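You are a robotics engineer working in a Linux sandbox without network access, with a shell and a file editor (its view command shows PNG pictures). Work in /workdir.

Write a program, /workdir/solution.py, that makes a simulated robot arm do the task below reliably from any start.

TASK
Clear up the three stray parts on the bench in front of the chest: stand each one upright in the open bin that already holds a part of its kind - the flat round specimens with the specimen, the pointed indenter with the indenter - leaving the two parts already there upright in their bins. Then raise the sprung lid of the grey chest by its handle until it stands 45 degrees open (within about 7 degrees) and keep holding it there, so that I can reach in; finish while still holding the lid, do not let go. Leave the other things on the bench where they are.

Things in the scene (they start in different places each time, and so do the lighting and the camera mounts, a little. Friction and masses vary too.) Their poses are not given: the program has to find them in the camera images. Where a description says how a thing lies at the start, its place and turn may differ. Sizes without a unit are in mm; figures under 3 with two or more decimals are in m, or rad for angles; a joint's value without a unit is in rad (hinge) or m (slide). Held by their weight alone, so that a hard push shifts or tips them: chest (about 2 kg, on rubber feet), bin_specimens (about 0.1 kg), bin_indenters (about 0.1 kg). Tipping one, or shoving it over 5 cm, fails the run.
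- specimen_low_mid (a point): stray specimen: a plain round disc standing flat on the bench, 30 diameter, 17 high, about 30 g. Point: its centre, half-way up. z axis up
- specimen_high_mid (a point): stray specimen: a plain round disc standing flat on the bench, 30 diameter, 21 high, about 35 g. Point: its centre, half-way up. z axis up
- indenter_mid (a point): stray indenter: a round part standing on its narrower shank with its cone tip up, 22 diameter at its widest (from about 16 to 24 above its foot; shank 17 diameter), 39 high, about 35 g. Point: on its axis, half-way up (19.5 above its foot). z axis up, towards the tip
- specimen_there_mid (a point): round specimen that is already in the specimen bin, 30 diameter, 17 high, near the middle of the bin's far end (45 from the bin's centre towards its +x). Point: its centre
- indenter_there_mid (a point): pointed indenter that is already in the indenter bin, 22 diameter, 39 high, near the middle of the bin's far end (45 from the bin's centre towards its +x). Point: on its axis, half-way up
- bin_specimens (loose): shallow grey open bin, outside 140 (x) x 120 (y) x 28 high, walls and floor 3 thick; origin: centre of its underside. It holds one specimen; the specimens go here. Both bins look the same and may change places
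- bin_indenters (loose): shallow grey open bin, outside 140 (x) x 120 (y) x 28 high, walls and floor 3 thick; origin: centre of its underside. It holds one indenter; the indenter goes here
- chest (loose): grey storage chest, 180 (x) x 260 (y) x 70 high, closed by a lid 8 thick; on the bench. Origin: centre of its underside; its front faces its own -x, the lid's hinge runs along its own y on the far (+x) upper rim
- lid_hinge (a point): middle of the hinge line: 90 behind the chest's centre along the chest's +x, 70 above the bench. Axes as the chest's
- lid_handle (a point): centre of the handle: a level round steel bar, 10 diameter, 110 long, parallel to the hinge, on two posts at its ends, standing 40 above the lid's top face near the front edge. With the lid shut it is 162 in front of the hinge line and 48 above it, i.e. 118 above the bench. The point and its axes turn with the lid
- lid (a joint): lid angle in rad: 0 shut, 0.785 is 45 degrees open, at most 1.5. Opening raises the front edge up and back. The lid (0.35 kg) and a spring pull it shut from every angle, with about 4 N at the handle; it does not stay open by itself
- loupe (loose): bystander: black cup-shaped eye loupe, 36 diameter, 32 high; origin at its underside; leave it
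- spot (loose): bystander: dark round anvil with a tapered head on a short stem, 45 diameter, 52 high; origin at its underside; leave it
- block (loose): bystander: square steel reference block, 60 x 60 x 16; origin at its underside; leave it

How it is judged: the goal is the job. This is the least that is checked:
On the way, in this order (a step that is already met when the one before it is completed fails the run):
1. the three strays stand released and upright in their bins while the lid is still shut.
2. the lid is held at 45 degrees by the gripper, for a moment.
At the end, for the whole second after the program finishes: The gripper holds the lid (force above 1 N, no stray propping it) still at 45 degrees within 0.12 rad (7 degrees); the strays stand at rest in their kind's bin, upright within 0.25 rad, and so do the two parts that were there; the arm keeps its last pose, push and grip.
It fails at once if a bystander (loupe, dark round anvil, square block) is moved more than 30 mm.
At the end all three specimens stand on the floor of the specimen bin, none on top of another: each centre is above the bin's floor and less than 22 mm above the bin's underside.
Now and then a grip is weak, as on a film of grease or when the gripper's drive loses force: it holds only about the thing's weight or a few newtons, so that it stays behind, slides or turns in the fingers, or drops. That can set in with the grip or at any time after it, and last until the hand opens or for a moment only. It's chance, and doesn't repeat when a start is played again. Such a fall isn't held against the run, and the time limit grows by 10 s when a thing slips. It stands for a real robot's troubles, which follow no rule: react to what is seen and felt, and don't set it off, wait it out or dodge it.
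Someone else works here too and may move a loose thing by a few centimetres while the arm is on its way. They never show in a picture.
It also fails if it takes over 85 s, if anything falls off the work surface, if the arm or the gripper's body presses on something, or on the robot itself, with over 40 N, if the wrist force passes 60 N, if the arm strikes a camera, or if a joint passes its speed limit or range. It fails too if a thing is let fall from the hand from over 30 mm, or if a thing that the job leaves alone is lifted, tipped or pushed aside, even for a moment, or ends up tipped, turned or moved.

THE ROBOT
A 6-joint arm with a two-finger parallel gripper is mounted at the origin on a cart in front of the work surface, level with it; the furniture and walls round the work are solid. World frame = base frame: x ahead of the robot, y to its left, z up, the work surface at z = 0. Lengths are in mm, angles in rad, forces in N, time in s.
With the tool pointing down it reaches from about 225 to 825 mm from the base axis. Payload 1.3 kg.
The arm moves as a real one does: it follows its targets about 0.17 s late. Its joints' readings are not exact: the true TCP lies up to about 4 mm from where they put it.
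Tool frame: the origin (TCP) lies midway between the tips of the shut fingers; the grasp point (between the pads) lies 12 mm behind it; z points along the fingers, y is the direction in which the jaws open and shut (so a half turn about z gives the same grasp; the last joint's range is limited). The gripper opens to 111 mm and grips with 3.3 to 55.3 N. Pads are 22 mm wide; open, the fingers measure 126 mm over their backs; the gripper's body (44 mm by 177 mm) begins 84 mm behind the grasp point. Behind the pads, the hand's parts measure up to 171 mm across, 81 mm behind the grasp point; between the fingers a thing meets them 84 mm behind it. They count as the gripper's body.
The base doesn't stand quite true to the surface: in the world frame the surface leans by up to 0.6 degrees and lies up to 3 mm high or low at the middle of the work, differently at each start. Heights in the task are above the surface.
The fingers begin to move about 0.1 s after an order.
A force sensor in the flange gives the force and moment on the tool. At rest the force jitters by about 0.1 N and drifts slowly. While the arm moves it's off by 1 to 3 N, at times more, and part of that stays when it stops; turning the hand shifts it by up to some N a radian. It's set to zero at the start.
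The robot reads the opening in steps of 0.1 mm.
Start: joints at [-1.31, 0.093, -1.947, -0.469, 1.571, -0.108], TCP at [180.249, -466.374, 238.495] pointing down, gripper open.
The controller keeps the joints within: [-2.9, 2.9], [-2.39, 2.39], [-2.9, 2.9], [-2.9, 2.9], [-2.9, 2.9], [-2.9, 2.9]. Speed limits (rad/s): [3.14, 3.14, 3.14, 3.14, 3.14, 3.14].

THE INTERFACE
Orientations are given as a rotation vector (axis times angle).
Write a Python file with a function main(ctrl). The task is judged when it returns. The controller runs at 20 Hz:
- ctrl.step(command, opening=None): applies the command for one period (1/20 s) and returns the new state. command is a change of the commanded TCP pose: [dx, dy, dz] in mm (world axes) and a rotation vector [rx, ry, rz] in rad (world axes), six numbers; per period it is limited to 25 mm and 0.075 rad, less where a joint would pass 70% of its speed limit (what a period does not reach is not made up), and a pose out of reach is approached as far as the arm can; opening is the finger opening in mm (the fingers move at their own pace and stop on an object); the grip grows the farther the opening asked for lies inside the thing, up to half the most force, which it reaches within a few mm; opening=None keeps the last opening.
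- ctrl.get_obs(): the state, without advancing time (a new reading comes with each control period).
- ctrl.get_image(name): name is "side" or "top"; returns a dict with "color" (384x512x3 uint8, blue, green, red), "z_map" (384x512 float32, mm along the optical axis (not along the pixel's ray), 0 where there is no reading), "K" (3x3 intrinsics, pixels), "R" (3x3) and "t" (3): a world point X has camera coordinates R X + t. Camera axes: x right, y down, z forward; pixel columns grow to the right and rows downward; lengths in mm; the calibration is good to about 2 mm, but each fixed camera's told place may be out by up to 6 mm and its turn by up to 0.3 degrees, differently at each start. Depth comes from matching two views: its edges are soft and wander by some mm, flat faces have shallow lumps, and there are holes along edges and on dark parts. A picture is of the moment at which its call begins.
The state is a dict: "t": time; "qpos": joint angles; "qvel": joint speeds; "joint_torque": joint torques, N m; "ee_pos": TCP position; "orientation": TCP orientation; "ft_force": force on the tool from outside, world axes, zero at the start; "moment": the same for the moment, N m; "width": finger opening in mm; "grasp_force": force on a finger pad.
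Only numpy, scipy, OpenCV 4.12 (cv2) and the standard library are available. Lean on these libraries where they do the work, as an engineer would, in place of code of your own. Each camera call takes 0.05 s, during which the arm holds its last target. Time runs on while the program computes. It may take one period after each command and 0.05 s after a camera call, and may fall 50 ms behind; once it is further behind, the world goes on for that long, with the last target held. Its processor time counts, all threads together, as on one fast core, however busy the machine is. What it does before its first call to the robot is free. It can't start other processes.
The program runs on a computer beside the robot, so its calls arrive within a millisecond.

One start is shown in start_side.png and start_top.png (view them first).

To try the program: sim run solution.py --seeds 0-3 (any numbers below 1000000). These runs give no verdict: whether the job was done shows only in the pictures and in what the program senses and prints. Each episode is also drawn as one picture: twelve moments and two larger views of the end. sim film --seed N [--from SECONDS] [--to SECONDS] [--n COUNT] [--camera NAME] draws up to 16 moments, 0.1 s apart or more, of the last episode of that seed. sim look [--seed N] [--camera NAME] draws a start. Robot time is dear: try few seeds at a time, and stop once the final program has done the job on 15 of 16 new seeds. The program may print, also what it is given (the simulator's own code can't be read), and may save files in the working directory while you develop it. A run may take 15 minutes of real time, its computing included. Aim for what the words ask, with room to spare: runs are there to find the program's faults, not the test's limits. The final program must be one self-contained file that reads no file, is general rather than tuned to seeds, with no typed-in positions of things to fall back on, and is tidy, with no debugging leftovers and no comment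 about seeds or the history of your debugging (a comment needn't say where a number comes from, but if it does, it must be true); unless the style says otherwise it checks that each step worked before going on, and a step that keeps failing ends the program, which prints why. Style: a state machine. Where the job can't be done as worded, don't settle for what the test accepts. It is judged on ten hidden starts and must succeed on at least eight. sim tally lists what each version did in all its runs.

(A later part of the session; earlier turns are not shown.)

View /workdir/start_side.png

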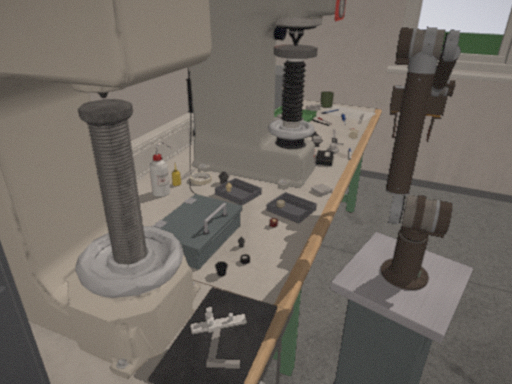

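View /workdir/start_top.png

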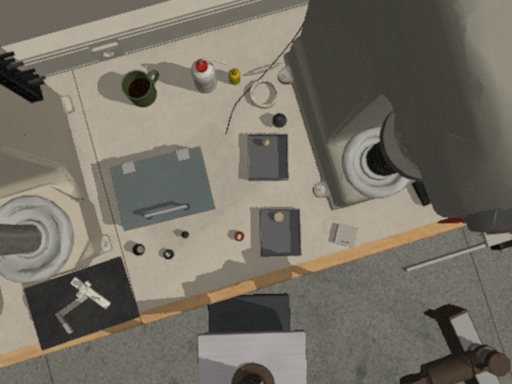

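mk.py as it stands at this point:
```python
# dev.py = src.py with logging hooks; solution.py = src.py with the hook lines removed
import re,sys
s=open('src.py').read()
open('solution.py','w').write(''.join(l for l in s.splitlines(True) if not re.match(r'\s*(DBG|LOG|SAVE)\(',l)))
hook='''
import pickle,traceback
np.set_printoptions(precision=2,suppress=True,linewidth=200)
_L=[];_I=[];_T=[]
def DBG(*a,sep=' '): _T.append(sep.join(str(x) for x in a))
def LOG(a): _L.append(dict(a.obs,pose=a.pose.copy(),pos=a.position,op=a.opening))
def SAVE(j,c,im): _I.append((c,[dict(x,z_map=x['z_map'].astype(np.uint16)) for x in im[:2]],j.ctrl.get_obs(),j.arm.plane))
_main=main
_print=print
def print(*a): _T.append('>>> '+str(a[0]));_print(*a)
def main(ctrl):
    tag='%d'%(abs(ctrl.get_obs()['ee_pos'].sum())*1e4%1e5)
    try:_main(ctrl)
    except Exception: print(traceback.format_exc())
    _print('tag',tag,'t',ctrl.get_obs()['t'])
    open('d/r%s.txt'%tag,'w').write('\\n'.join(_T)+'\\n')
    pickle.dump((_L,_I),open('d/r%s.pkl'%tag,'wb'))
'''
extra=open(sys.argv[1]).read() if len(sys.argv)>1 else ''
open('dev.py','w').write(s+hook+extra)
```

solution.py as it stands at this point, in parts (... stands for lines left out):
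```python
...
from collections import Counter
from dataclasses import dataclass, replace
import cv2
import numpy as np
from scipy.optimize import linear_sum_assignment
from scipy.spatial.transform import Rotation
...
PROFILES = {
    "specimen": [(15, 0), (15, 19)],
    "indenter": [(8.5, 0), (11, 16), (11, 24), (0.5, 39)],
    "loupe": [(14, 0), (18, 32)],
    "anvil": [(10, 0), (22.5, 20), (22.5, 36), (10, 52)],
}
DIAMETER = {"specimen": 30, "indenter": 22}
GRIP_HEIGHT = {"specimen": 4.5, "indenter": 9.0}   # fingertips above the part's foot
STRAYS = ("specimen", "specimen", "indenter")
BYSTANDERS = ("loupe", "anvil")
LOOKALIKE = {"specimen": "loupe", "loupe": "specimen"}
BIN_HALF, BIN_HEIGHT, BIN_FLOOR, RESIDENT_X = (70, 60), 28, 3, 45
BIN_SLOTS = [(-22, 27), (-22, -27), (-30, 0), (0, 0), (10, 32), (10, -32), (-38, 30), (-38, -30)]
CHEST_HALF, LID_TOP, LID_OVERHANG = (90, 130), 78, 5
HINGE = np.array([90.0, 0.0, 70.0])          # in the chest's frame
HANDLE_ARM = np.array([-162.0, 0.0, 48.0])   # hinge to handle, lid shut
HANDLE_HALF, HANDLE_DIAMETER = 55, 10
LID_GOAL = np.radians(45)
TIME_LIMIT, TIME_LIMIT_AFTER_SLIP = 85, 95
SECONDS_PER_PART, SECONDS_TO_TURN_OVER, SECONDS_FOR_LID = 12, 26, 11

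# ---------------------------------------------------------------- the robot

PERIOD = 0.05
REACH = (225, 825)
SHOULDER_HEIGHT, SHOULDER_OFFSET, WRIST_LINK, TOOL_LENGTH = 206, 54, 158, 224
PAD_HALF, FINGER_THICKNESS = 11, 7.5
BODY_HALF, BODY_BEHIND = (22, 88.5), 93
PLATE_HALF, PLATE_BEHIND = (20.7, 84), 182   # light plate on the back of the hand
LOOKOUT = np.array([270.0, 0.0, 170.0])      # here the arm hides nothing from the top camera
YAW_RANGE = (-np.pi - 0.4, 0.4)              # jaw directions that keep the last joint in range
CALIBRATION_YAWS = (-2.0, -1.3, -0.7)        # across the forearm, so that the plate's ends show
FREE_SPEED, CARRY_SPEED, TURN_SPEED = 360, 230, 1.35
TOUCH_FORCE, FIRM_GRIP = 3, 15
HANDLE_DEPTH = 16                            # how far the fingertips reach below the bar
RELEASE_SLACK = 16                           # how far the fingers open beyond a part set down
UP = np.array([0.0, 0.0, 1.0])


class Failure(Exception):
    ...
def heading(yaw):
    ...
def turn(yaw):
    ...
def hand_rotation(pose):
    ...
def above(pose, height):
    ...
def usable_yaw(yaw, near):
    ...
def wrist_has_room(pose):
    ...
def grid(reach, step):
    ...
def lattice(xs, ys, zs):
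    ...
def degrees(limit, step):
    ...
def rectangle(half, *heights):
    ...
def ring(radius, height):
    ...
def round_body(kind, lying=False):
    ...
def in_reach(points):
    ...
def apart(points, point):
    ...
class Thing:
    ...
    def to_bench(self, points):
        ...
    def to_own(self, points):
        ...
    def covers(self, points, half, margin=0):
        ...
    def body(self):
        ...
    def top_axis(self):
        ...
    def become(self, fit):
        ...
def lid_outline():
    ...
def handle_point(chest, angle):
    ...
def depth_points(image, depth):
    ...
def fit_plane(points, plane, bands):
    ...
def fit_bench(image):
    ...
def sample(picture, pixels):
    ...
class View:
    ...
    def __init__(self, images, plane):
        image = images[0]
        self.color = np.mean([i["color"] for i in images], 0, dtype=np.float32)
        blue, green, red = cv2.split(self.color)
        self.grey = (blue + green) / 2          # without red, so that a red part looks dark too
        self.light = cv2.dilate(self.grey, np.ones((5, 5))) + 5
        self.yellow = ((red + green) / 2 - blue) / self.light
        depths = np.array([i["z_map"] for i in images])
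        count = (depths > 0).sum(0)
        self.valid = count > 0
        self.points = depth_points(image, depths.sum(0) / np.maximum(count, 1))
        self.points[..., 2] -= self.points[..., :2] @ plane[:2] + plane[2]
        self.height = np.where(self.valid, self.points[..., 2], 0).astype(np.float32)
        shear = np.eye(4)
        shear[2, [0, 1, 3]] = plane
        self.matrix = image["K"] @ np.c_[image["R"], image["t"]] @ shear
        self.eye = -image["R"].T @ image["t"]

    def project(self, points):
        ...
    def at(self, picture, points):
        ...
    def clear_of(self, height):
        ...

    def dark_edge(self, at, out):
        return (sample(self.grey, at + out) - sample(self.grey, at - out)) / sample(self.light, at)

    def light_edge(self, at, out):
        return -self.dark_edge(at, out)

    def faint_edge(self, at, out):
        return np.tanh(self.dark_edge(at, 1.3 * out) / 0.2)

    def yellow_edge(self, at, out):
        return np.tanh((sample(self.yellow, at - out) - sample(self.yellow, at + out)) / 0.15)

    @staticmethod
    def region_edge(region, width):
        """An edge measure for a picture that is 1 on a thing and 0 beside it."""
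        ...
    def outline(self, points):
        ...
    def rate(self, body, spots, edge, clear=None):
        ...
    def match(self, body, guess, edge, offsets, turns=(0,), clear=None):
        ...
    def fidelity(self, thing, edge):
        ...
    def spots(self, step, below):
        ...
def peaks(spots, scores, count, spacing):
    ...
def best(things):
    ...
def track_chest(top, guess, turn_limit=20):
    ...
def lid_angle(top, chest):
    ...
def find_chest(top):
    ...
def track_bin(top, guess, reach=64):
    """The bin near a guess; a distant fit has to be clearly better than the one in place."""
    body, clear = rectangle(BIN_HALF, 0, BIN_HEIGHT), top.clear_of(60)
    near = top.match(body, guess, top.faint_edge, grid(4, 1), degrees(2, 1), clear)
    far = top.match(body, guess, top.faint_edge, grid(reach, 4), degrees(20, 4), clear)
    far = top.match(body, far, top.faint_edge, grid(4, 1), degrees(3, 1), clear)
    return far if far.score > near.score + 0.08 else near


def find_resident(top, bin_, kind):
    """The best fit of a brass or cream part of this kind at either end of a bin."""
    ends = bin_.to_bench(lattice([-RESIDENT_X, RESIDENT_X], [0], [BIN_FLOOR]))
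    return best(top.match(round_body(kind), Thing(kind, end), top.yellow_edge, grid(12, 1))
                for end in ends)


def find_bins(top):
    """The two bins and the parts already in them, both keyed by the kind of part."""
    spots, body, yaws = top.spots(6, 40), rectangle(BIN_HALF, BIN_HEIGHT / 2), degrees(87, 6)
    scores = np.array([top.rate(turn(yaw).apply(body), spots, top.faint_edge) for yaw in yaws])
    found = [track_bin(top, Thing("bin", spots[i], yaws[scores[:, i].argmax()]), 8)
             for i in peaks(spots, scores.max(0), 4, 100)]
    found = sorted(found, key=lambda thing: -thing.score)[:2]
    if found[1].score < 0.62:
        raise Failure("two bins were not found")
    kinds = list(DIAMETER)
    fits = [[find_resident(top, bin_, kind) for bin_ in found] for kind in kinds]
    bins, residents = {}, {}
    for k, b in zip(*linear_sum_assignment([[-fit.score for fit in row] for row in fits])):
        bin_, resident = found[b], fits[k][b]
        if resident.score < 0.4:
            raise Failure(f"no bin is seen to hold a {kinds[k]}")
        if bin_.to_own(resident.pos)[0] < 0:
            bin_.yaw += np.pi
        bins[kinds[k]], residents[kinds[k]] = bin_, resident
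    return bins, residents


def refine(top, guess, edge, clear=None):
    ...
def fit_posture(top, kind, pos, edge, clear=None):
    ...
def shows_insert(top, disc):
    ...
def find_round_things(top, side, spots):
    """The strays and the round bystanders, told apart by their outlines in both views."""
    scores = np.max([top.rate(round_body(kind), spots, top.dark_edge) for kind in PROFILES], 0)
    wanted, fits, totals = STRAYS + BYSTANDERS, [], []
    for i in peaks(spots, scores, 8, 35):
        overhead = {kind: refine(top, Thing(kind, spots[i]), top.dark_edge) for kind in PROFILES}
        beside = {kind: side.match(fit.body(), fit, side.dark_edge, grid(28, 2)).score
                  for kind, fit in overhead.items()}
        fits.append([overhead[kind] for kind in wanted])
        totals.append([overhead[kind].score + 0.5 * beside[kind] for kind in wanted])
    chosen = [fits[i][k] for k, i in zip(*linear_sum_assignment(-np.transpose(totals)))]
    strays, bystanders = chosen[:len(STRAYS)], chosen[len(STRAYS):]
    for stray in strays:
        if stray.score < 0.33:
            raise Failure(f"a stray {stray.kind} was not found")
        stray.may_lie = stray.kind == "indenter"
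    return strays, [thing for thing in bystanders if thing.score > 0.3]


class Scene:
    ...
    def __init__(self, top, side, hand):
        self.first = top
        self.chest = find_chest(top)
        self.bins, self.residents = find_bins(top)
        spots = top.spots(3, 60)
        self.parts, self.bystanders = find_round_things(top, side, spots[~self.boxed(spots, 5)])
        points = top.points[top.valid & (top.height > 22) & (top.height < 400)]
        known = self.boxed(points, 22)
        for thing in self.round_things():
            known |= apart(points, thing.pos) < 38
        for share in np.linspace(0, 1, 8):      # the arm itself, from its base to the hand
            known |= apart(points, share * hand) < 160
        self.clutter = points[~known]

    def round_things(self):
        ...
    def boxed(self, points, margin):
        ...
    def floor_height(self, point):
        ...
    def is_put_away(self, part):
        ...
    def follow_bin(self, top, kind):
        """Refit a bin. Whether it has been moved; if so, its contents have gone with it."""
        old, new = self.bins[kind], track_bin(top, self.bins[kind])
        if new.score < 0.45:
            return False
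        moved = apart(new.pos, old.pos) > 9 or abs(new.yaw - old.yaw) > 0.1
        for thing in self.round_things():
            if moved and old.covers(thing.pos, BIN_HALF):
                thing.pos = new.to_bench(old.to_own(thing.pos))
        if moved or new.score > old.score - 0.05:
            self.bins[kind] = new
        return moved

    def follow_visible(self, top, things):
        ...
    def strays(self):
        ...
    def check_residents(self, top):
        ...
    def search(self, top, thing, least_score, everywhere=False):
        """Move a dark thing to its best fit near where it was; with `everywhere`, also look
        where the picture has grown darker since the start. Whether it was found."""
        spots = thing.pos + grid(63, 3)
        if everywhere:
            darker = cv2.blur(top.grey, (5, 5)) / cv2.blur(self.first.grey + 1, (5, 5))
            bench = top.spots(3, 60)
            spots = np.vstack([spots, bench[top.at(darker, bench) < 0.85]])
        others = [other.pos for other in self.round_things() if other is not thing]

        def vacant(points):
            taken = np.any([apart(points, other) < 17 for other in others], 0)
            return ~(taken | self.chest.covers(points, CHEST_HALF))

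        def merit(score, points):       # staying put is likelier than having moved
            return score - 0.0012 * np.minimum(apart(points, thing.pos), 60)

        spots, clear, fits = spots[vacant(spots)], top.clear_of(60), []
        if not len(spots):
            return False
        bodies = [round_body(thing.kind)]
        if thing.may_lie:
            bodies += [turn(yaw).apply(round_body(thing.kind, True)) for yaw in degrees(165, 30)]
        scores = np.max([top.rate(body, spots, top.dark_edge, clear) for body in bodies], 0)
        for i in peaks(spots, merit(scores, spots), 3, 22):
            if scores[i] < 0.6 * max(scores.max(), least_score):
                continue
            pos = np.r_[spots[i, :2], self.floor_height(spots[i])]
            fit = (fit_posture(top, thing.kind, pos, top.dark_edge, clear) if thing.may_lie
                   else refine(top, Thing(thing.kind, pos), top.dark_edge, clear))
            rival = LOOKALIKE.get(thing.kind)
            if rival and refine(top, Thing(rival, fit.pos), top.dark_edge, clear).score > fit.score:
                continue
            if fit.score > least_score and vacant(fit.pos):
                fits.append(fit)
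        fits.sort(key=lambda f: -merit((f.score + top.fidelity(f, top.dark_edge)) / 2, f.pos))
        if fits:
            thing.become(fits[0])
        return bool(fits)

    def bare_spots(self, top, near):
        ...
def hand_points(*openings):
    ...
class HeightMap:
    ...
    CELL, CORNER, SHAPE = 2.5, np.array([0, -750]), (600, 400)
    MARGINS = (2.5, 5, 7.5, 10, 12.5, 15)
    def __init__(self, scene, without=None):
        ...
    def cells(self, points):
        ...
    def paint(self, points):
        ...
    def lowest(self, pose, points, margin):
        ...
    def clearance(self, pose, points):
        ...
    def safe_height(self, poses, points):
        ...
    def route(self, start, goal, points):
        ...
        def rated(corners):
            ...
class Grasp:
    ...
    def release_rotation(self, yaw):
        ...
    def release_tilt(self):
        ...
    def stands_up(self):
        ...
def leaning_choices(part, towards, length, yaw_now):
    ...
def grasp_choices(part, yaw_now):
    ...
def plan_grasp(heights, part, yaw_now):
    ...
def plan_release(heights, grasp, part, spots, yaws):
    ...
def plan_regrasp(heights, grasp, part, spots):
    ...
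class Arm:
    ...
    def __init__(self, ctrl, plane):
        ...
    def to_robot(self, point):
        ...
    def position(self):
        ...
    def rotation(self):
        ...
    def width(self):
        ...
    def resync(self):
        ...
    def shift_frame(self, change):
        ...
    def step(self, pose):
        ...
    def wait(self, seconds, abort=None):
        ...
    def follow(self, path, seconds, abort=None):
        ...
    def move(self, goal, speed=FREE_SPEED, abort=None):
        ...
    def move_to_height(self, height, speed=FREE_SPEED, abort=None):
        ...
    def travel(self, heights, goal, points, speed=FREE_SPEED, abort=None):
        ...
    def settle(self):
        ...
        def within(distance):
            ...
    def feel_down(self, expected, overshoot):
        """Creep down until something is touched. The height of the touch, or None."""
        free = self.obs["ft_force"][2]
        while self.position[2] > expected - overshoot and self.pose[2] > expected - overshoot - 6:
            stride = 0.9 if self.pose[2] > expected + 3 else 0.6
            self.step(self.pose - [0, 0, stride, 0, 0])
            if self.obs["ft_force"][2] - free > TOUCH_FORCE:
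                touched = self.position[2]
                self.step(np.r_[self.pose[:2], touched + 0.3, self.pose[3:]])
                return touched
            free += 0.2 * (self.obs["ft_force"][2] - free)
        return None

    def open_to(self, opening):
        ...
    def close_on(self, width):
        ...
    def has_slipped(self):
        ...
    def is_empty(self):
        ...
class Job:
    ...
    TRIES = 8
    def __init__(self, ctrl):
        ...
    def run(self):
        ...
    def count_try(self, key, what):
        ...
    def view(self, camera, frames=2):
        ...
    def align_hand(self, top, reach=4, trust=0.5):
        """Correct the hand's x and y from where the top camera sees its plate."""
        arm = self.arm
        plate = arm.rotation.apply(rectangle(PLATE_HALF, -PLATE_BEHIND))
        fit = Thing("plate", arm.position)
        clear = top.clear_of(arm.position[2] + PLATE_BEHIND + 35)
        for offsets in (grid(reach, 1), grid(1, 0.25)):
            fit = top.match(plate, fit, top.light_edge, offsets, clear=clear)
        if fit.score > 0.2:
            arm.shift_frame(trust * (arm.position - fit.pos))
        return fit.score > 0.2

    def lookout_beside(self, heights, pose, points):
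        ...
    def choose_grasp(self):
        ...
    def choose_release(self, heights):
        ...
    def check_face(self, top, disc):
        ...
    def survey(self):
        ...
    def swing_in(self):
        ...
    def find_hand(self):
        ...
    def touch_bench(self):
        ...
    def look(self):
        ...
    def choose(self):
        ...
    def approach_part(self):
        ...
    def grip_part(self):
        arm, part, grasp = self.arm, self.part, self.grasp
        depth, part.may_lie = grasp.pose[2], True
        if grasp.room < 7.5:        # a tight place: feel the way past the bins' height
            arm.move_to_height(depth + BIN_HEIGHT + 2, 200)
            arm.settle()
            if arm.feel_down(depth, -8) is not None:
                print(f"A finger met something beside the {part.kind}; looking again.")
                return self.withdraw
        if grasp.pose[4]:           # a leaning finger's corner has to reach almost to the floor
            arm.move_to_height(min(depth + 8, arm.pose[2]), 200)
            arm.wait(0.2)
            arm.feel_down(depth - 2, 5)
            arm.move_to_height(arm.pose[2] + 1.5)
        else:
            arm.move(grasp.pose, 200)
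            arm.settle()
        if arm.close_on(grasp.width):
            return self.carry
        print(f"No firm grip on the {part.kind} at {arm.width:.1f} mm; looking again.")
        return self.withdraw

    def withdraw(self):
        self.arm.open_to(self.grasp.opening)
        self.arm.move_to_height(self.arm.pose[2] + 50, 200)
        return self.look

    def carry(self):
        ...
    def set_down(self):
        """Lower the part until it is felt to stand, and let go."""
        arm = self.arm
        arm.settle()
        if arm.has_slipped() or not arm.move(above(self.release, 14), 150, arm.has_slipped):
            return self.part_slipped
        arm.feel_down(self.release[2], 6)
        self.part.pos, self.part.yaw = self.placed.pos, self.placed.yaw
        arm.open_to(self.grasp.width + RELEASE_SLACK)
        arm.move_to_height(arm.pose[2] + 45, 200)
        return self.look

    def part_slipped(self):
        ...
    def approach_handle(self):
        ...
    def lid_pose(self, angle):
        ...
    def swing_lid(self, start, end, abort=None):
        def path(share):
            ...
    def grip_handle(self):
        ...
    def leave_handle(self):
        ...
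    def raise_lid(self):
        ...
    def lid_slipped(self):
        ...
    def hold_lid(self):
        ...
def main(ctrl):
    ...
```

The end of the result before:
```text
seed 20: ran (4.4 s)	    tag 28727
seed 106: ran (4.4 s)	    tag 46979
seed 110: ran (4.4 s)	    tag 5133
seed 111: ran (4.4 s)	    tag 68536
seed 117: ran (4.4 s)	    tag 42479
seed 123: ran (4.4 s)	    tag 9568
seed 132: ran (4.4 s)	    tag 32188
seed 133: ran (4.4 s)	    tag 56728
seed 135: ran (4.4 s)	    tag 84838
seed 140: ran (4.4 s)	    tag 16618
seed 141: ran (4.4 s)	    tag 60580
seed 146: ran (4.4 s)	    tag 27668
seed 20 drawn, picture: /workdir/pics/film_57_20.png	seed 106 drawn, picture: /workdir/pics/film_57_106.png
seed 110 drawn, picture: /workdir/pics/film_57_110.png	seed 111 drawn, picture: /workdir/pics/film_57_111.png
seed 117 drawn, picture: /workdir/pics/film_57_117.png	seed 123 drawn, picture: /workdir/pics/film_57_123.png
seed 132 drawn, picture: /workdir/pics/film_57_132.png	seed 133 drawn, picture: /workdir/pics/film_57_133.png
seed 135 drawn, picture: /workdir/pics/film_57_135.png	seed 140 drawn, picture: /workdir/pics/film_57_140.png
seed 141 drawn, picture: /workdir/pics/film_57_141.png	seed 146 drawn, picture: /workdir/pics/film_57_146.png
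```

```bash
cd /workdir; cat > t9.py <<'E'
from dev import *
import pickle,glob
T=[]
for f in sorted(glob.glob('d/h*'))[:8]:
    D=pickle.load(open(f,'rb'));top=View(D['top'],fit_bench(D['top'][0]));sl=np.s_[120:280,215:330]
    c=top.color[sl];ch=c/c.sum(-1,keepdims=True);ch=(ch-np.median(ch,(0,1)))*1800+128
    h=cv2.applyColorMap((cv2.GaussianBlur(top.height,(0,0),.8)[sl]*9+80).clip(0,255).astype(np.uint8),cv2.COLORMAP_TURBO)
    T.append(np.hstack([cv2.resize(a.clip(0,255).astype(np.uint8),None,fx=2.8,fy=2.8,interpolation=2) for a in (255*(c/200)**.7,ch,h)]))
cv2.imwrite('pics/m.png',np.vstack([np.hstack(T[k:k+2]) for k in range(0,8,2)]))
E
python3 t9.py
```

View /workdir/pics/m.png

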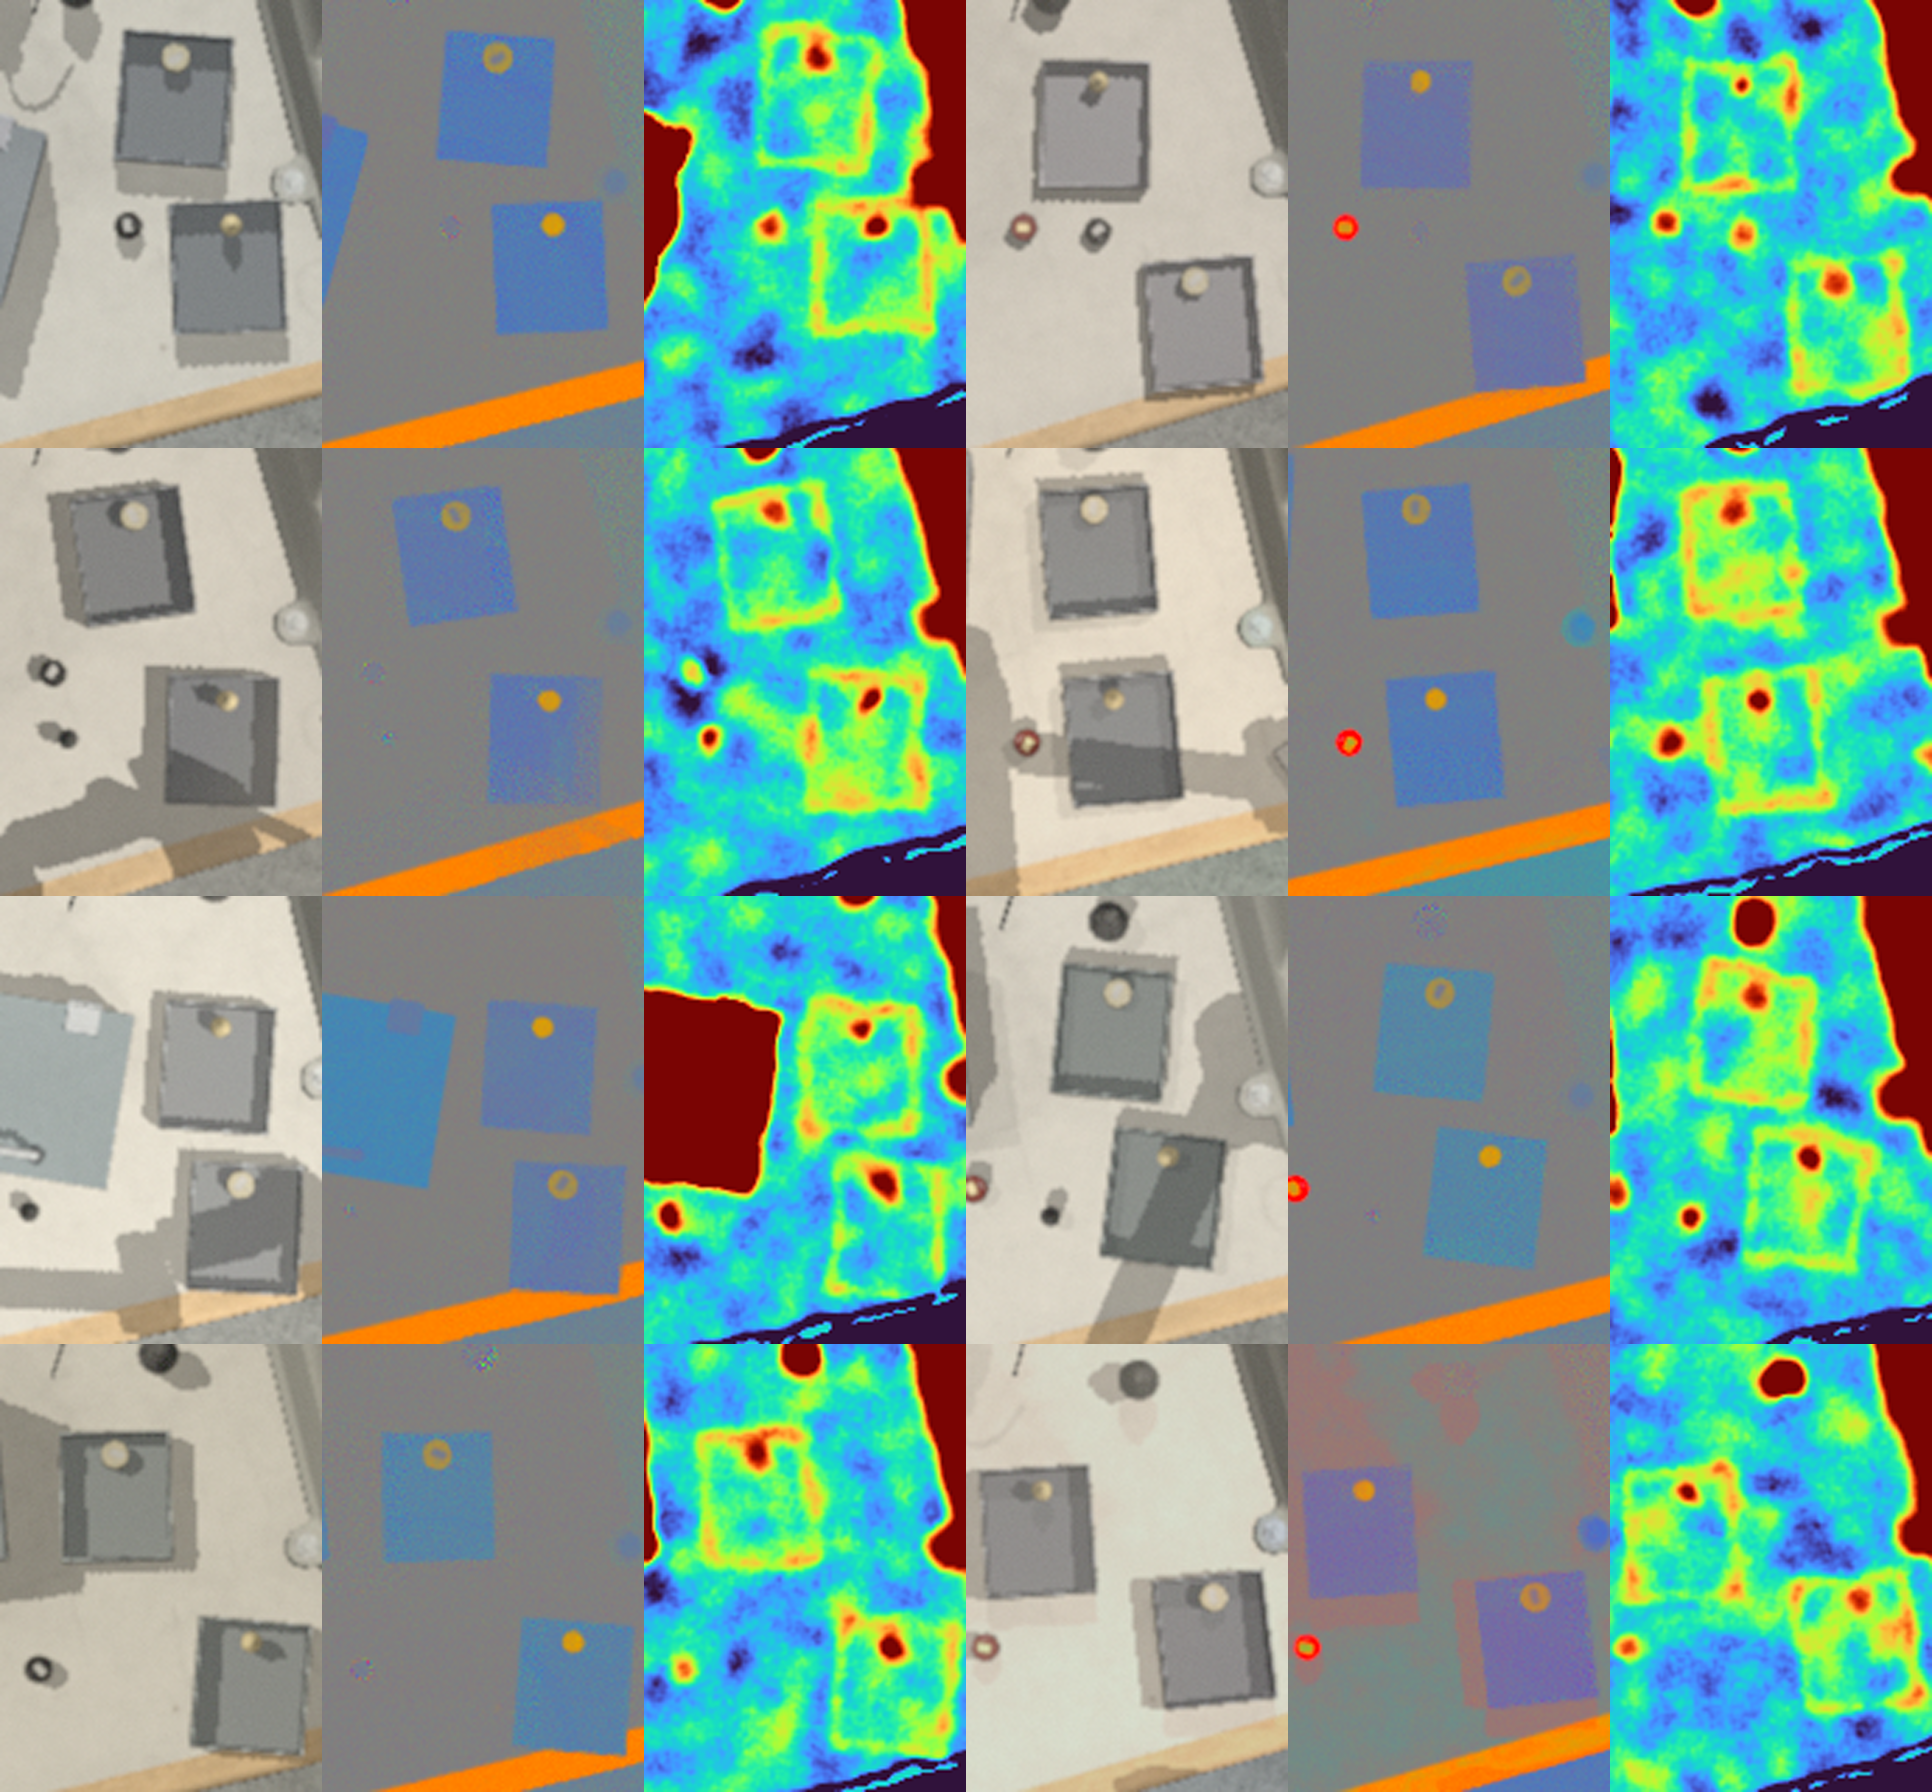

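```bash
cd /workdir; python3 - <<'E'
s=open('src.py').read()
def rep(a,b):
    global s
    assert s.count(a)==1,a
    s=s.replace(a,b)
def between(a,b,new):
    global s
    i=s.index(a);j=s.index(b,i);s=s[:i]+new+s[j:]
rep('''        depths = np.array(''','''        self.blue = blue / (blue + green + red + 1)     # hardly changed by shadows
        depths = np.array(''')
rep('''        shear = np.eye(4)
''','''        low = np.clip(self.height, -10, 20)
        self.ridge = cv2.GaussianBlur(low, (0, 0), 1) - cv2.GaussianBlur(low, (0, 0), 4)
        shear = np.eye(4)
''')
between("    def faint_edge","    def yellow_edge",'''    def blue_edge(self, at, out):
        return np.tanh((sample(self.blue, at - out) - sample(self.blue, at + out)) / 0.025)

    def rim_edge(self, at, out):
        return np.tanh(sample(self.ridge, at - out) / 2.5)

    def bin_edge(self, at, out):
        darker = np.tanh(self.dark_edge(at, 1.3 * out) / 0.2)
        return (darker + abs(self.blue_edge(at, out)) + self.rim_edge(at, out)) / 3

    def plate_edge(self, at, out):
        return self.light_edge(at, 0.7 * out) + 0.3 * self.blue_edge(at, out)

''')
s=s.replace("top.rate(turn(yaw).apply(body), spots, top.faint_edge)","top.rate(turn(yaw).apply(body), spots, top.rim_edge)").replace("top.faint_edge","top.bin_edge")
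rep("peaks(spots, scores.max(0), 4, 100)","peaks(spots, scores.max(0), 6, 70)")
rep("Thing(\"bin\", spots[i], yaws[scores[:, i].argmax()]), 8)","Thing(\"bin\", spots[i], yaws[scores[:, i].argmax()]), 12)")
rep("    found = sorted(found, key=lambda thing: -thing.score)[:2]\n","""    DBG('bins', sorted(round(f.score, 2) for f in found))
    centres, scores = np.array([f.pos for f in found]), np.array([f.score for f in found])
    found = [found[i] for i in peaks(centres, scores, 2, 100)]
""")
rep("found[1].score < 0.62","found[1].score < 0.45")
rep("new.score < 0.45","new.score < 0.4")
rep("fit = top.match(plate, fit, top.light_edge,","fit = top.match(plate, fit, top.plate_edge,")
rep('''            return ~(taken | self.chest.covers(points, CHEST_HALF))''','''            hidden = top.at(clear, points + 10 * UP) < 0.5
            return ~(taken | hidden | self.chest.covers(points, CHEST_HALF))''')
rep('''        others = [other.pos for other in self.round_things() if other is not thing]
''','''        others = [other.pos for other in self.round_things() if other is not thing]
        clear = top.clear_of(60)
''')
rep("spots, clear, fits = spots[vacant(spots)], top.clear_of(60), []","spots, fits = spots[vacant(spots)], []")
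rep("LOOKOUT = np.array([270.0, 0.0, 170.0])","LOOKOUT = np.array([260.0, 0.0, 180.0])")
rep("TOUCH_FORCE, FIRM_GRIP = 3, 15","TOUCH_FORCE, FIRM_GRIP = 2.2, 15")
rep("touched + 0.3","touched + 1.2")
rep("free += 0.2 *","free += 0.1 *")
rep('"""Creep down until something is touched. The height of the touch, or None."""','"""Creep down until something is touched, then ease off. The height of it, or None."""')
rep("            arm.move_to_height(arm.pose[2] + 1.5)\n","            arm.move_to_height(arm.pose[2] + 1)\n")
rep("arm.move_to_height(arm.pose[2] + 45, 200)","arm.move_to_height(arm.pose[2] + 45, 110)")
rep("self.arm.move_to_height(self.arm.pose[2] + 50, 200)","self.arm.move_to_height(self.arm.pose[2] + 50, 110)")
open('src.py','w').write(s)
E
python3 mk.py; cat > t10.py <<'E'
from dev import *
import dev,pickle,glob,builtins,time
P=builtins.print;T=[]
def sets():
    for f in sorted(glob.glob('d/h*'))+sorted(glob.glob('d/g*')):
        yield f,pickle.load(open(f,'rb'))
    for f in sorted(glob.glob('d/r*.pkl')):
        L,I=pickle.load(open(f,'rb'));D=dict(top=I[0][1],side=I[1][1],obs=I[0][2])
        if len(I)>2:D['hand']=(I[2][1],I[2][2])
        yield f,D
for f,D in sets():
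    pl=fit_bench(D['top'][0]);top=View(D['top'][:3],pl);side=View(D['side'][:2],pl);dev._T.clear();t=time.process_time()
    try:s=Scene(top,side,D['obs']['ee_pos'])
    except Failure as e:P(f,e,dev._T);continue
    t=time.process_time()-t;pt=''
    if 'hand' in D:
        class A:
            def get_obs(s):return D['hand'][1]
        j=Job(A());j.arm=Arm(A(),pl);j.align_hand(View(D['hand'][0],pl),20,1);pt=dev._T[-1][:32]
    P(f[2:8],'%.1f'%t,dev._T[0][7:11],dev._T[1][-17:],*['%s%.2f'%(s.bins[k].to_own(r.pos)[:2].round(),r.score) for k,r in s.residents.items()],np.array([x.score for x in s.parts+s.bystanders]),pt)
    if f[2]=='h':
        im=cv2.resize((255*(top.color/220)**.8).clip(0,255).astype(np.uint8),None,fx=2,fy=2,interpolation=2)
        def draw(X,c):
            h=cv2.convexHull(top.project(X).astype(np.float32));cv2.polylines(im,[((h*2+.5)*16).astype(np.int32)],True,c,1,cv2.LINE_AA,4)
        draw(s.chest.to_bench(lid_outline()),(0,255,0))
        C=dict(specimen=(255,0,0),indenter=(0,0,255),loupe=(0,255,255),anvil=(255,0,255))
        for k,b in s.bins.items():draw(b.to_bench(rectangle(BIN_HALF,0,28)),C[k])
        for x in s.parts+s.bystanders:draw(x.to_bench(x.body()),C[x.kind])
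        T.append(im[200:580,180:670])
cv2.imwrite('pics/m.png',np.vstack([np.hstack(T[k:k+4]) for k in range(0,12,4)]))
E
export OMP_NUM_THREADS=1; python3 t10.py
```

View /workdir/pics/m.png

```text
h16618 0.9 1.99  0.2, 0.78, 0.79] [46.  1.]0.83 [44. -5.]0.94 [0.54 0.56 0.53 0.51 0.46] plate [ 3.25 -1.25  0.  ] 0.5982
h27668 0.8 3.50 0.17, 0.55, 0.56] [47.  2.]0.78 [50. -7.]0.88 [0.43 0.4  0.43 0.42 0.39] plate [ 1.5  -3.75  0.  ] 0.5215
h28727 0.9 0.50 0.13, 0.64, 0.64] [44. -9.]0.82 [41. -5.]0.92 [0.51 0.5  0.51 0.52 0.43] plate [2.5  5.75 0.  ] 0.5633909
h32188 0.8 2.00 0.07, 0.75, 0.76] [48.  1.]0.87 [44.  6.]0.96 [0.54 0.48 0.54 0.51 0.45] plate [-3.75  4.75  0.  ] 0.6454
h42479 0.8 0.50 0.27, 0.62, 0.63] [46.  3.]0.82 [44. -3.]0.93 [0.54 0.51 0.52 0.49 0.46] plate [ 3.25 -4.75  0.  ] 0.6118
h46979 0.8 0.50  0.16, 0.65, 0.7] [44. -2.]0.80 [46. -2.]0.93 [0.56 0.52 0.53 0.53 0.44] plate [2.   3.25 0.  ] 0.6168344
h5133. 0.8 1.00 0.26, 0.55, 0.67] [50. -4.]0.83 [48.  3.]0.92 [0.54 0.55 0.53 0.56 0.45] plate [9.25 0.   0.  ] 0.6264194
h56728 0.8 2.50 0.25, 0.69, 0.72] [45. -8.]0.84 [46. -6.]0.92 [0.44 0.45 0.46 0.46 0.42] plate [-3.   -4.25  0.  ] 0.5903
h60580 0.8 1.49 0.23, 0.68, 0.72] [47.  1.]0.89 [46.  6.]0.97 [0.52 0.5  0.53 0.52 0.45] plate [3.   3.25 0.  ] 0.5891218
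h68536 0.8 -2.5  0.31, 0.76, 0.8] [45. -1.]0.84 [45.  3.]0.96 [0.55 0.55 0.52 0.54 0.45] plate [-0.75  3.25  0.  ] 0.5971
h84838 0.8 0.99 0.32, 0.66, 0.68] [48. -3.]0.84 [46. -4.]0.93 [0.47 0.45 0.46 0.47 0.4 ] plate [3.25 3.75 0.  ] 0.5504516
h9568. 0.8 0.0  0.21, 0.63, 0.67] [45.  2.]0.85 [46.  4.]0.94 [0.5  0.48 0.5  0.54 0.41] plate [-2.5  -4.75  0.  ] 0.5867
g0_911 0.8 1.50  0.23, 0.76, 0.8] [46. -8.]0.88 [47. -4.]0.97 [0.58 0.57 0.56 0.54 0.45] 
g10_26 0.8 1.99  0.2, 0.73, 0.75] [45.  4.]0.77 [46. -7.]0.95 [0.49 0.5  0.49 0.46 0.46] 
g11_26 0.8 1.50 0.18, 0.61, 0.61] [49.  6.]0.72 [50. -5.]0.93 [0.58 0.52 0.56 0.49 0.46] 
g12_26 0.8 1.50 0.22, 0.74, 0.74] [46. -6.]0.86 [46.  6.]0.95 [0.53 0.54 0.54 0.54 0.44] 
g13_27 0.8 -0.4 0.31, 0.68, 0.73] [45. -2.]0.79 [48. -5.]0.95 [0.61 0.58 0.61 0.57 0.49] 
g14_27 0.8 1.00 0.16, 0.73, 0.77] [46. -3.]0.84 [43.  6.]0.96 [0.56 0.54 0.56 0.51 0.5 ] 
g15_28 0.8 1.50  0.3, 0.72, 0.72] [46.  4.]0.77 [44.  4.]0.94 [0.5  0.47 0.5  0.46 0.45] 
g16_28 0.8 2.00 0.21, 0.63, 0.63] [ 49. -12.]0.63 [45. -4.]0.88 [0.49 0.49 0.51 0.49 0.41] 
g1_911 0.8 1.00 0.14, 0.74, 0.81] [45.  3.]0.80 [46.  2.]0.93 [0.61 0.56 0.59 0.52 0.54] 
g2_911 0.8 1.00 0.23, 0.62, 0.65] [45. -1.]0.82 [47. -1.]0.93 [0.53 0.47 0.55 0.49 0.44] 
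g3_911 0.8 1.00 0.24, 0.72, 0.78] [42.  4.]0.84 [45. -3.]0.96 [0.6  0.55 0.55 0.46 0.49] 
g5_256 0.8 1.99 0.31, 0.64, 0.72] [49.  2.]0.67 [44. -1.]0.93 [0.58 0.58 0.59 0.56 0.5 ] 
g6_256 0.8 0.0   0.18, 0.6, 0.65] [51.  6.]0.73 [46.  3.]0.93 [0.49 0.47 0.47 0.48 0.41] 
g7_256 0.8 -0.5 0.29, 0.65, 0.69] [48.  5.]0.78 [49. -6.]0.97 [0.57 0.59 0.6  0.49 0.51] 
g8_258 0.8 1.00 0.21, 0.66, 0.68] [46. -2.]0.80 [47. -1.]0.97 [0.6  0.58 0.62 0.55 0.53] 
g9_265 0.8 1.50 0.21, 0.67, 0.68] [45.  5.]0.73 [44.  2.]0.92 [0.59 0.53 0.58 0.53 0.53] 
r10049 0.8 1.50  0.3, 0.61, 0.65] [45. -6.]0.80 [45. -2.]0.97 [0.58 0.55 0.56 0.49 0.53] plate [1.5  1.25 0.  ] 0.5928141
r28727 0.8 0.50 0.12, 0.63, 0.65] [43. -9.]0.82 [41. -5.]0.92 [0.5  0.51 0.51 0.52 0.43] 
r31265 0.8 -0.4 0.31, 0.67, 0.72] [46. -2.]0.79 [47. -5.]0.95 [0.61 0.58 0.62 0.57 0.49] plate [ 0.  -3.5  0. ] 0.5779742
r32457 0.8 0.50 0.26, 0.58, 0.67] [46.  5.]0.72 [44.  5.]0.92 [0.5  0.45 0.46 0.49 0.4 ] plate [-3.  -6.5  0. ] 0.5414265
r38508 0.8 1.50 0.21, 0.73, 0.77] [46. -4.]0.84 [43.  6.]0.96 [0.56 0.54 0.56 0.51 0.5 ] plate [ 3.   -6.75  0.  ] 0.5466
r46689 0.8 0.50 0.31, 0.67, 0.67] [46. -3.]0.84 [46.  3.]0.94 [0.54 0.53 0.53 0.54 0.43] plate [0.25 1.75 0.  ] 0.3767839
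r58493 0.8 1.00 0.23, 0.62, 0.62] [ 49. -11.]0.63 [45. -4.]0.88 [0.49 0.5  0.51 0.48 0.41] plate [ 1.25 -3.75  0.  ] 0.4790
r64306 0.8 1.99 0.22, 0.72, 0.73] [46.  4.]0.76 [44.  4.]0.94 [0.5  0.47 0.5  0.46 0.45] plate [-2.75 -3.5   0.  ] 0.4748
r64522 0.8 0.0  0.25, 0.71, 0.71] [49.  6.]0.81 [46. -8.]0.94 [0.5  0.5  0.48 0.43 0.41] plate [ 6.25 -4.    0.  ] 0.5031
r88609 0.8 1.50 0.33, 0.66, 0.67] [46. -6.]0.78 [48. -4.]0.92 [0.44 0.44 0.4  0.41 0.4 ] plate [5.  1.5 0. ] 0.4646463394
r96970 0.8 -0.5  0.2, 0.56, 0.59] [46.  2.]0.66 [48. -4.]0.96 [0.56 0.58 0.57 0.42 0.48] plate [ 5.25 -7.75  0.  ] 0.6161
```

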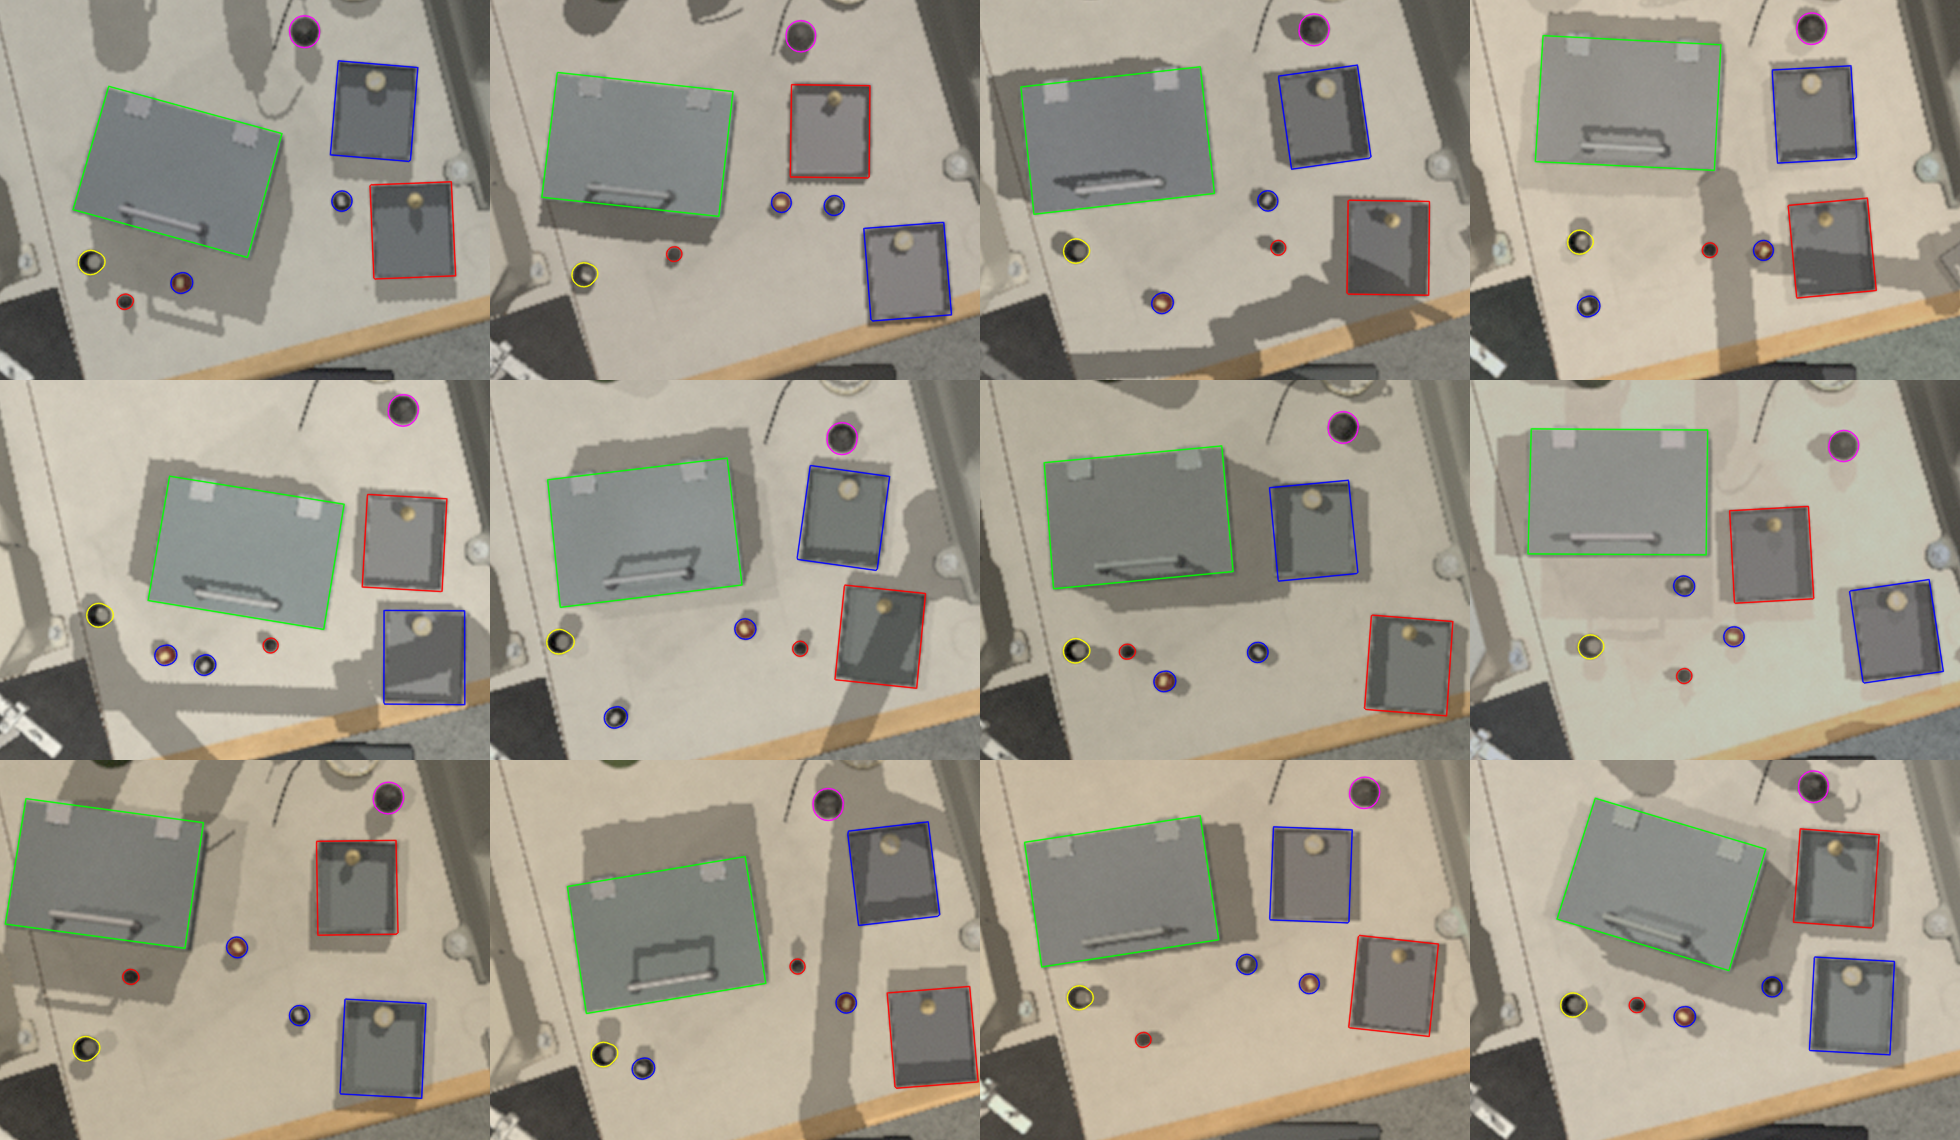

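```bash
cd /workdir; python3 - <<'E'
s=open('src.py').read()
def rep(a,b):
    global s
    assert s.count(a)==1,a
    s=s.replace(a,b)
rep("found[1].score < 0.45","found[1].score < 0.4")
rep("top.yellow_edge, grid(12, 1))","top.yellow_edge, grid(15, 1))")
rep("stray.score < 0.33","stray.score < 0.28")
rep('''        self.parts, self.bystanders = find_round_things(top, side, spots[~self.boxed(spots, 5)])
''','''        spots = spots[~self.boxed(spots, 5) & (apart(spots, self.chest.pos) < NEAR_CHEST)]
        self.parts, self.bystanders = find_round_things(top, side, spots)
''')
rep("LID_GOAL =","NEAR_CHEST = 550                             # the strays are looked for this close to the chest\nLID_GOAL =")
rep("    chosen = [fits","    DBG('totals', np.sort(totals, 0)[::-1][:3, 0], np.sort(totals, 0)[::-1][:3, 2], np.sort(totals, 0)[::-1][:2, 3])\n    chosen = [fits")
open('src.py','w').write(s)
E
python3 mk.py; sed -i "s/^    P(f\[2:8\].*/    P(f[2:8],[x for x in dev._T if x.startswith('totals')])/" t10.py; export OMP_NUM_THREADS=1; python3 t10.py | cut -c1-80 | paste - -; cat > t11.py <<'E'
from dev import *
import dev,pickle,glob,builtins
rng=np.random.default_rng(0)
for f in sorted(glob.glob('d/r*.pkl')):
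    L,I=pickle.load(open(f,'rb'));V=[x for x in I if x[0]=='top'];bins,_=find_bins(View(V[0][1],V[0][3]));o=[]
    for x in V:
        for b in bins.values():
            if b.covers(x[2]['ee_pos'],BIN_HALF) and x[2]['ee_pos'][2]<90:
                top=View(x[1],x[3]);a=track_bin(top,b);g=track_bin(top,replace(b,pos=b.pos+35*heading(rng.uniform(0,7))))
                o.append('%.0f/%.0f(%.2f)'%(apart(a.pos,b.pos),apart(g.pos,b.pos),g.score))
    builtins.print(f,*o)
E
python3 t11.py
```

```text
h16618 ['totals [0.75 0.74 0.57] [0.7  0.42 0.39] [0.71 0.5 ]']	h27668 ['totals [0.62 0.57 0.57] [0.59 0.44 0.42] [0.63 0.5 ]']
h28727 ['totals [0.73 0.72 0.67] [0.73 0.42 0.4 ] [0.74 0.53]']	h32188 ['totals [0.73 0.61 0.6 ] [0.7  0.42 0.36] [0.72 0.5 ]']
h42479 ['totals [0.72 0.72 0.6 ] [0.7  0.41 0.4 ] [0.67 0.49]']	h46979 ['totals [0.77 0.74 0.68] [0.71 0.4  0.4 ] [0.75 0.47]']
h5133. ['totals [0.76 0.75 0.69] [0.72 0.41 0.41] [0.78 0.5 ]']	h56728 ['totals [0.67 0.66 0.57] [0.69 0.37 0.36] [0.68 0.47]']
h60580 ['totals [0.73 0.71 0.69] [0.71 0.42 0.37] [0.74 0.5 ]']	h68536 ['totals [0.78 0.76 0.64] [0.69 0.42 0.41] [0.75 0.48]']
h84838 ['totals [0.69 0.68 0.55] [0.66 0.4  0.34] [0.68 0.49]']	h9568. ['totals [0.71 0.7  0.69] [0.7  0.41 0.4 ] [0.76 0.49]']
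g0_911 ['totals [0.82 0.8  0.57] [0.79 0.42 0.4 ] [0.75 0.51]']	g10_26 ['totals [0.68 0.68 0.46] [0.62 0.35 0.34] [0.64 0.45]']
g11_26 ['totals [0.8  0.74 0.54] [0.77 0.41 0.38] [0.69 0.53]']	g12_26 ['totals [0.7  0.7  0.62] [0.69 0.39 0.36] [0.73 0.45]']
g13_27 ['totals [0.86 0.8  0.64] [0.86 0.42 0.4 ] [0.8  0.52]']	g14_27 ['totals [0.78 0.78 0.57] [0.78 0.42 0.41] [0.72 0.57]']
g15_28 ['totals [0.73 0.72 0.48] [0.73 0.36 0.36] [0.7  0.51]']	g16_28 ['totals [0.74 0.73 0.55] [0.71 0.36 0.36] [0.72 0.46]']
g1_911 ['totals [0.85 0.82 0.52] [0.82 0.42 0.39] [0.76 0.51]']	g2_911 ['totals [0.74 0.7  0.55] [0.73 0.47 0.36] [0.71 0.56]']
g3_911 ['totals [0.82 0.79 0.5 ] [0.78 0.43 0.4 ] [0.7  0.55]']	g5_256 ['totals [0.83 0.82 0.59] [0.84 0.42 0.41] [0.79 0.54]']
g6_256 ['totals [0.73 0.72 0.53] [0.68 0.39 0.38] [0.71 0.49]']	g7_256 ['totals [0.79 0.79 0.52] [0.82 0.4  0.38] [0.7 0.5]']
g8_258 ['totals [0.84 0.83 0.54] [0.86 0.41 0.41] [0.8  0.52]']	g9_265 ['totals [0.8  0.74 0.49] [0.79 0.42 0.39] [0.74 0.51]']
r10049 ['totals [0.77 0.74 0.48] [0.77 0.4  0.39] [0.69 0.53]']	r28727 ['totals [0.72 0.72 0.67] [0.72 0.42 0.4 ] [0.74 0.53]']
r31265 ['totals [0.86 0.8  0.64] [0.86 0.42 0.4 ] [0.8  0.52]']	r32457 ['totals [0.73 0.69 0.6 ] [0.7  0.43 0.4 ] [0.7  0.47]']
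r38508 ['totals [0.78 0.78 0.57] [0.77 0.42 0.42] [0.72 0.57]']	r46689 ['totals [0.75 0.74 0.65] [0.73 0.42 0.37] [0.76 0.5 ]']
r58493 ['totals [0.74 0.73 0.55] [0.71 0.36 0.36] [0.71 0.46]']	r64306 ['totals [0.73 0.72 0.48] [0.73 0.36 0.36] [0.7  0.51]']
r64522 ['totals [0.74 0.74 0.46] [0.7  0.38 0.37] [0.66 0.5 ]']	r88609 ['totals [0.65 0.64 0.46] [0.57 0.34 0.33] [0.61 0.43]']
r96970 ['totals [0.81 0.8  0.47] [0.81 0.39 0.39] [0.65 0.54]']	
d/r10049.pkl 1/2(0.62) 2/3(0.66) 2/2(0.53)
d/r28727.pkl
d/r31265.pkl 1/1(0.62) 2/2(0.73) 4/5(0.58)
d/r32457.pkl 1/1(0.60) 2/1(0.58) 1/2(0.66)
d/r38508.pkl 1/2(0.67) 1/1(0.77) 1/1(0.53)
d/r46689.pkl
d/r58493.pkl 0/0(0.55) 1/1(0.59) 3/3(0.61) 2/2(0.48)
d/r64306.pkl 0/0(0.58) 1/1(0.66) 1/1(0.61)
d/r64522.pkl 0/1(0.62) 1/1(0.61) 1/1(0.51)
d/r88609.pkl 1/1(0.62) 0/1(0.67) 1/1(0.56)
d/r96970.pkl 3/3(0.61) 2/3(0.58) 0/1(0.43)
```

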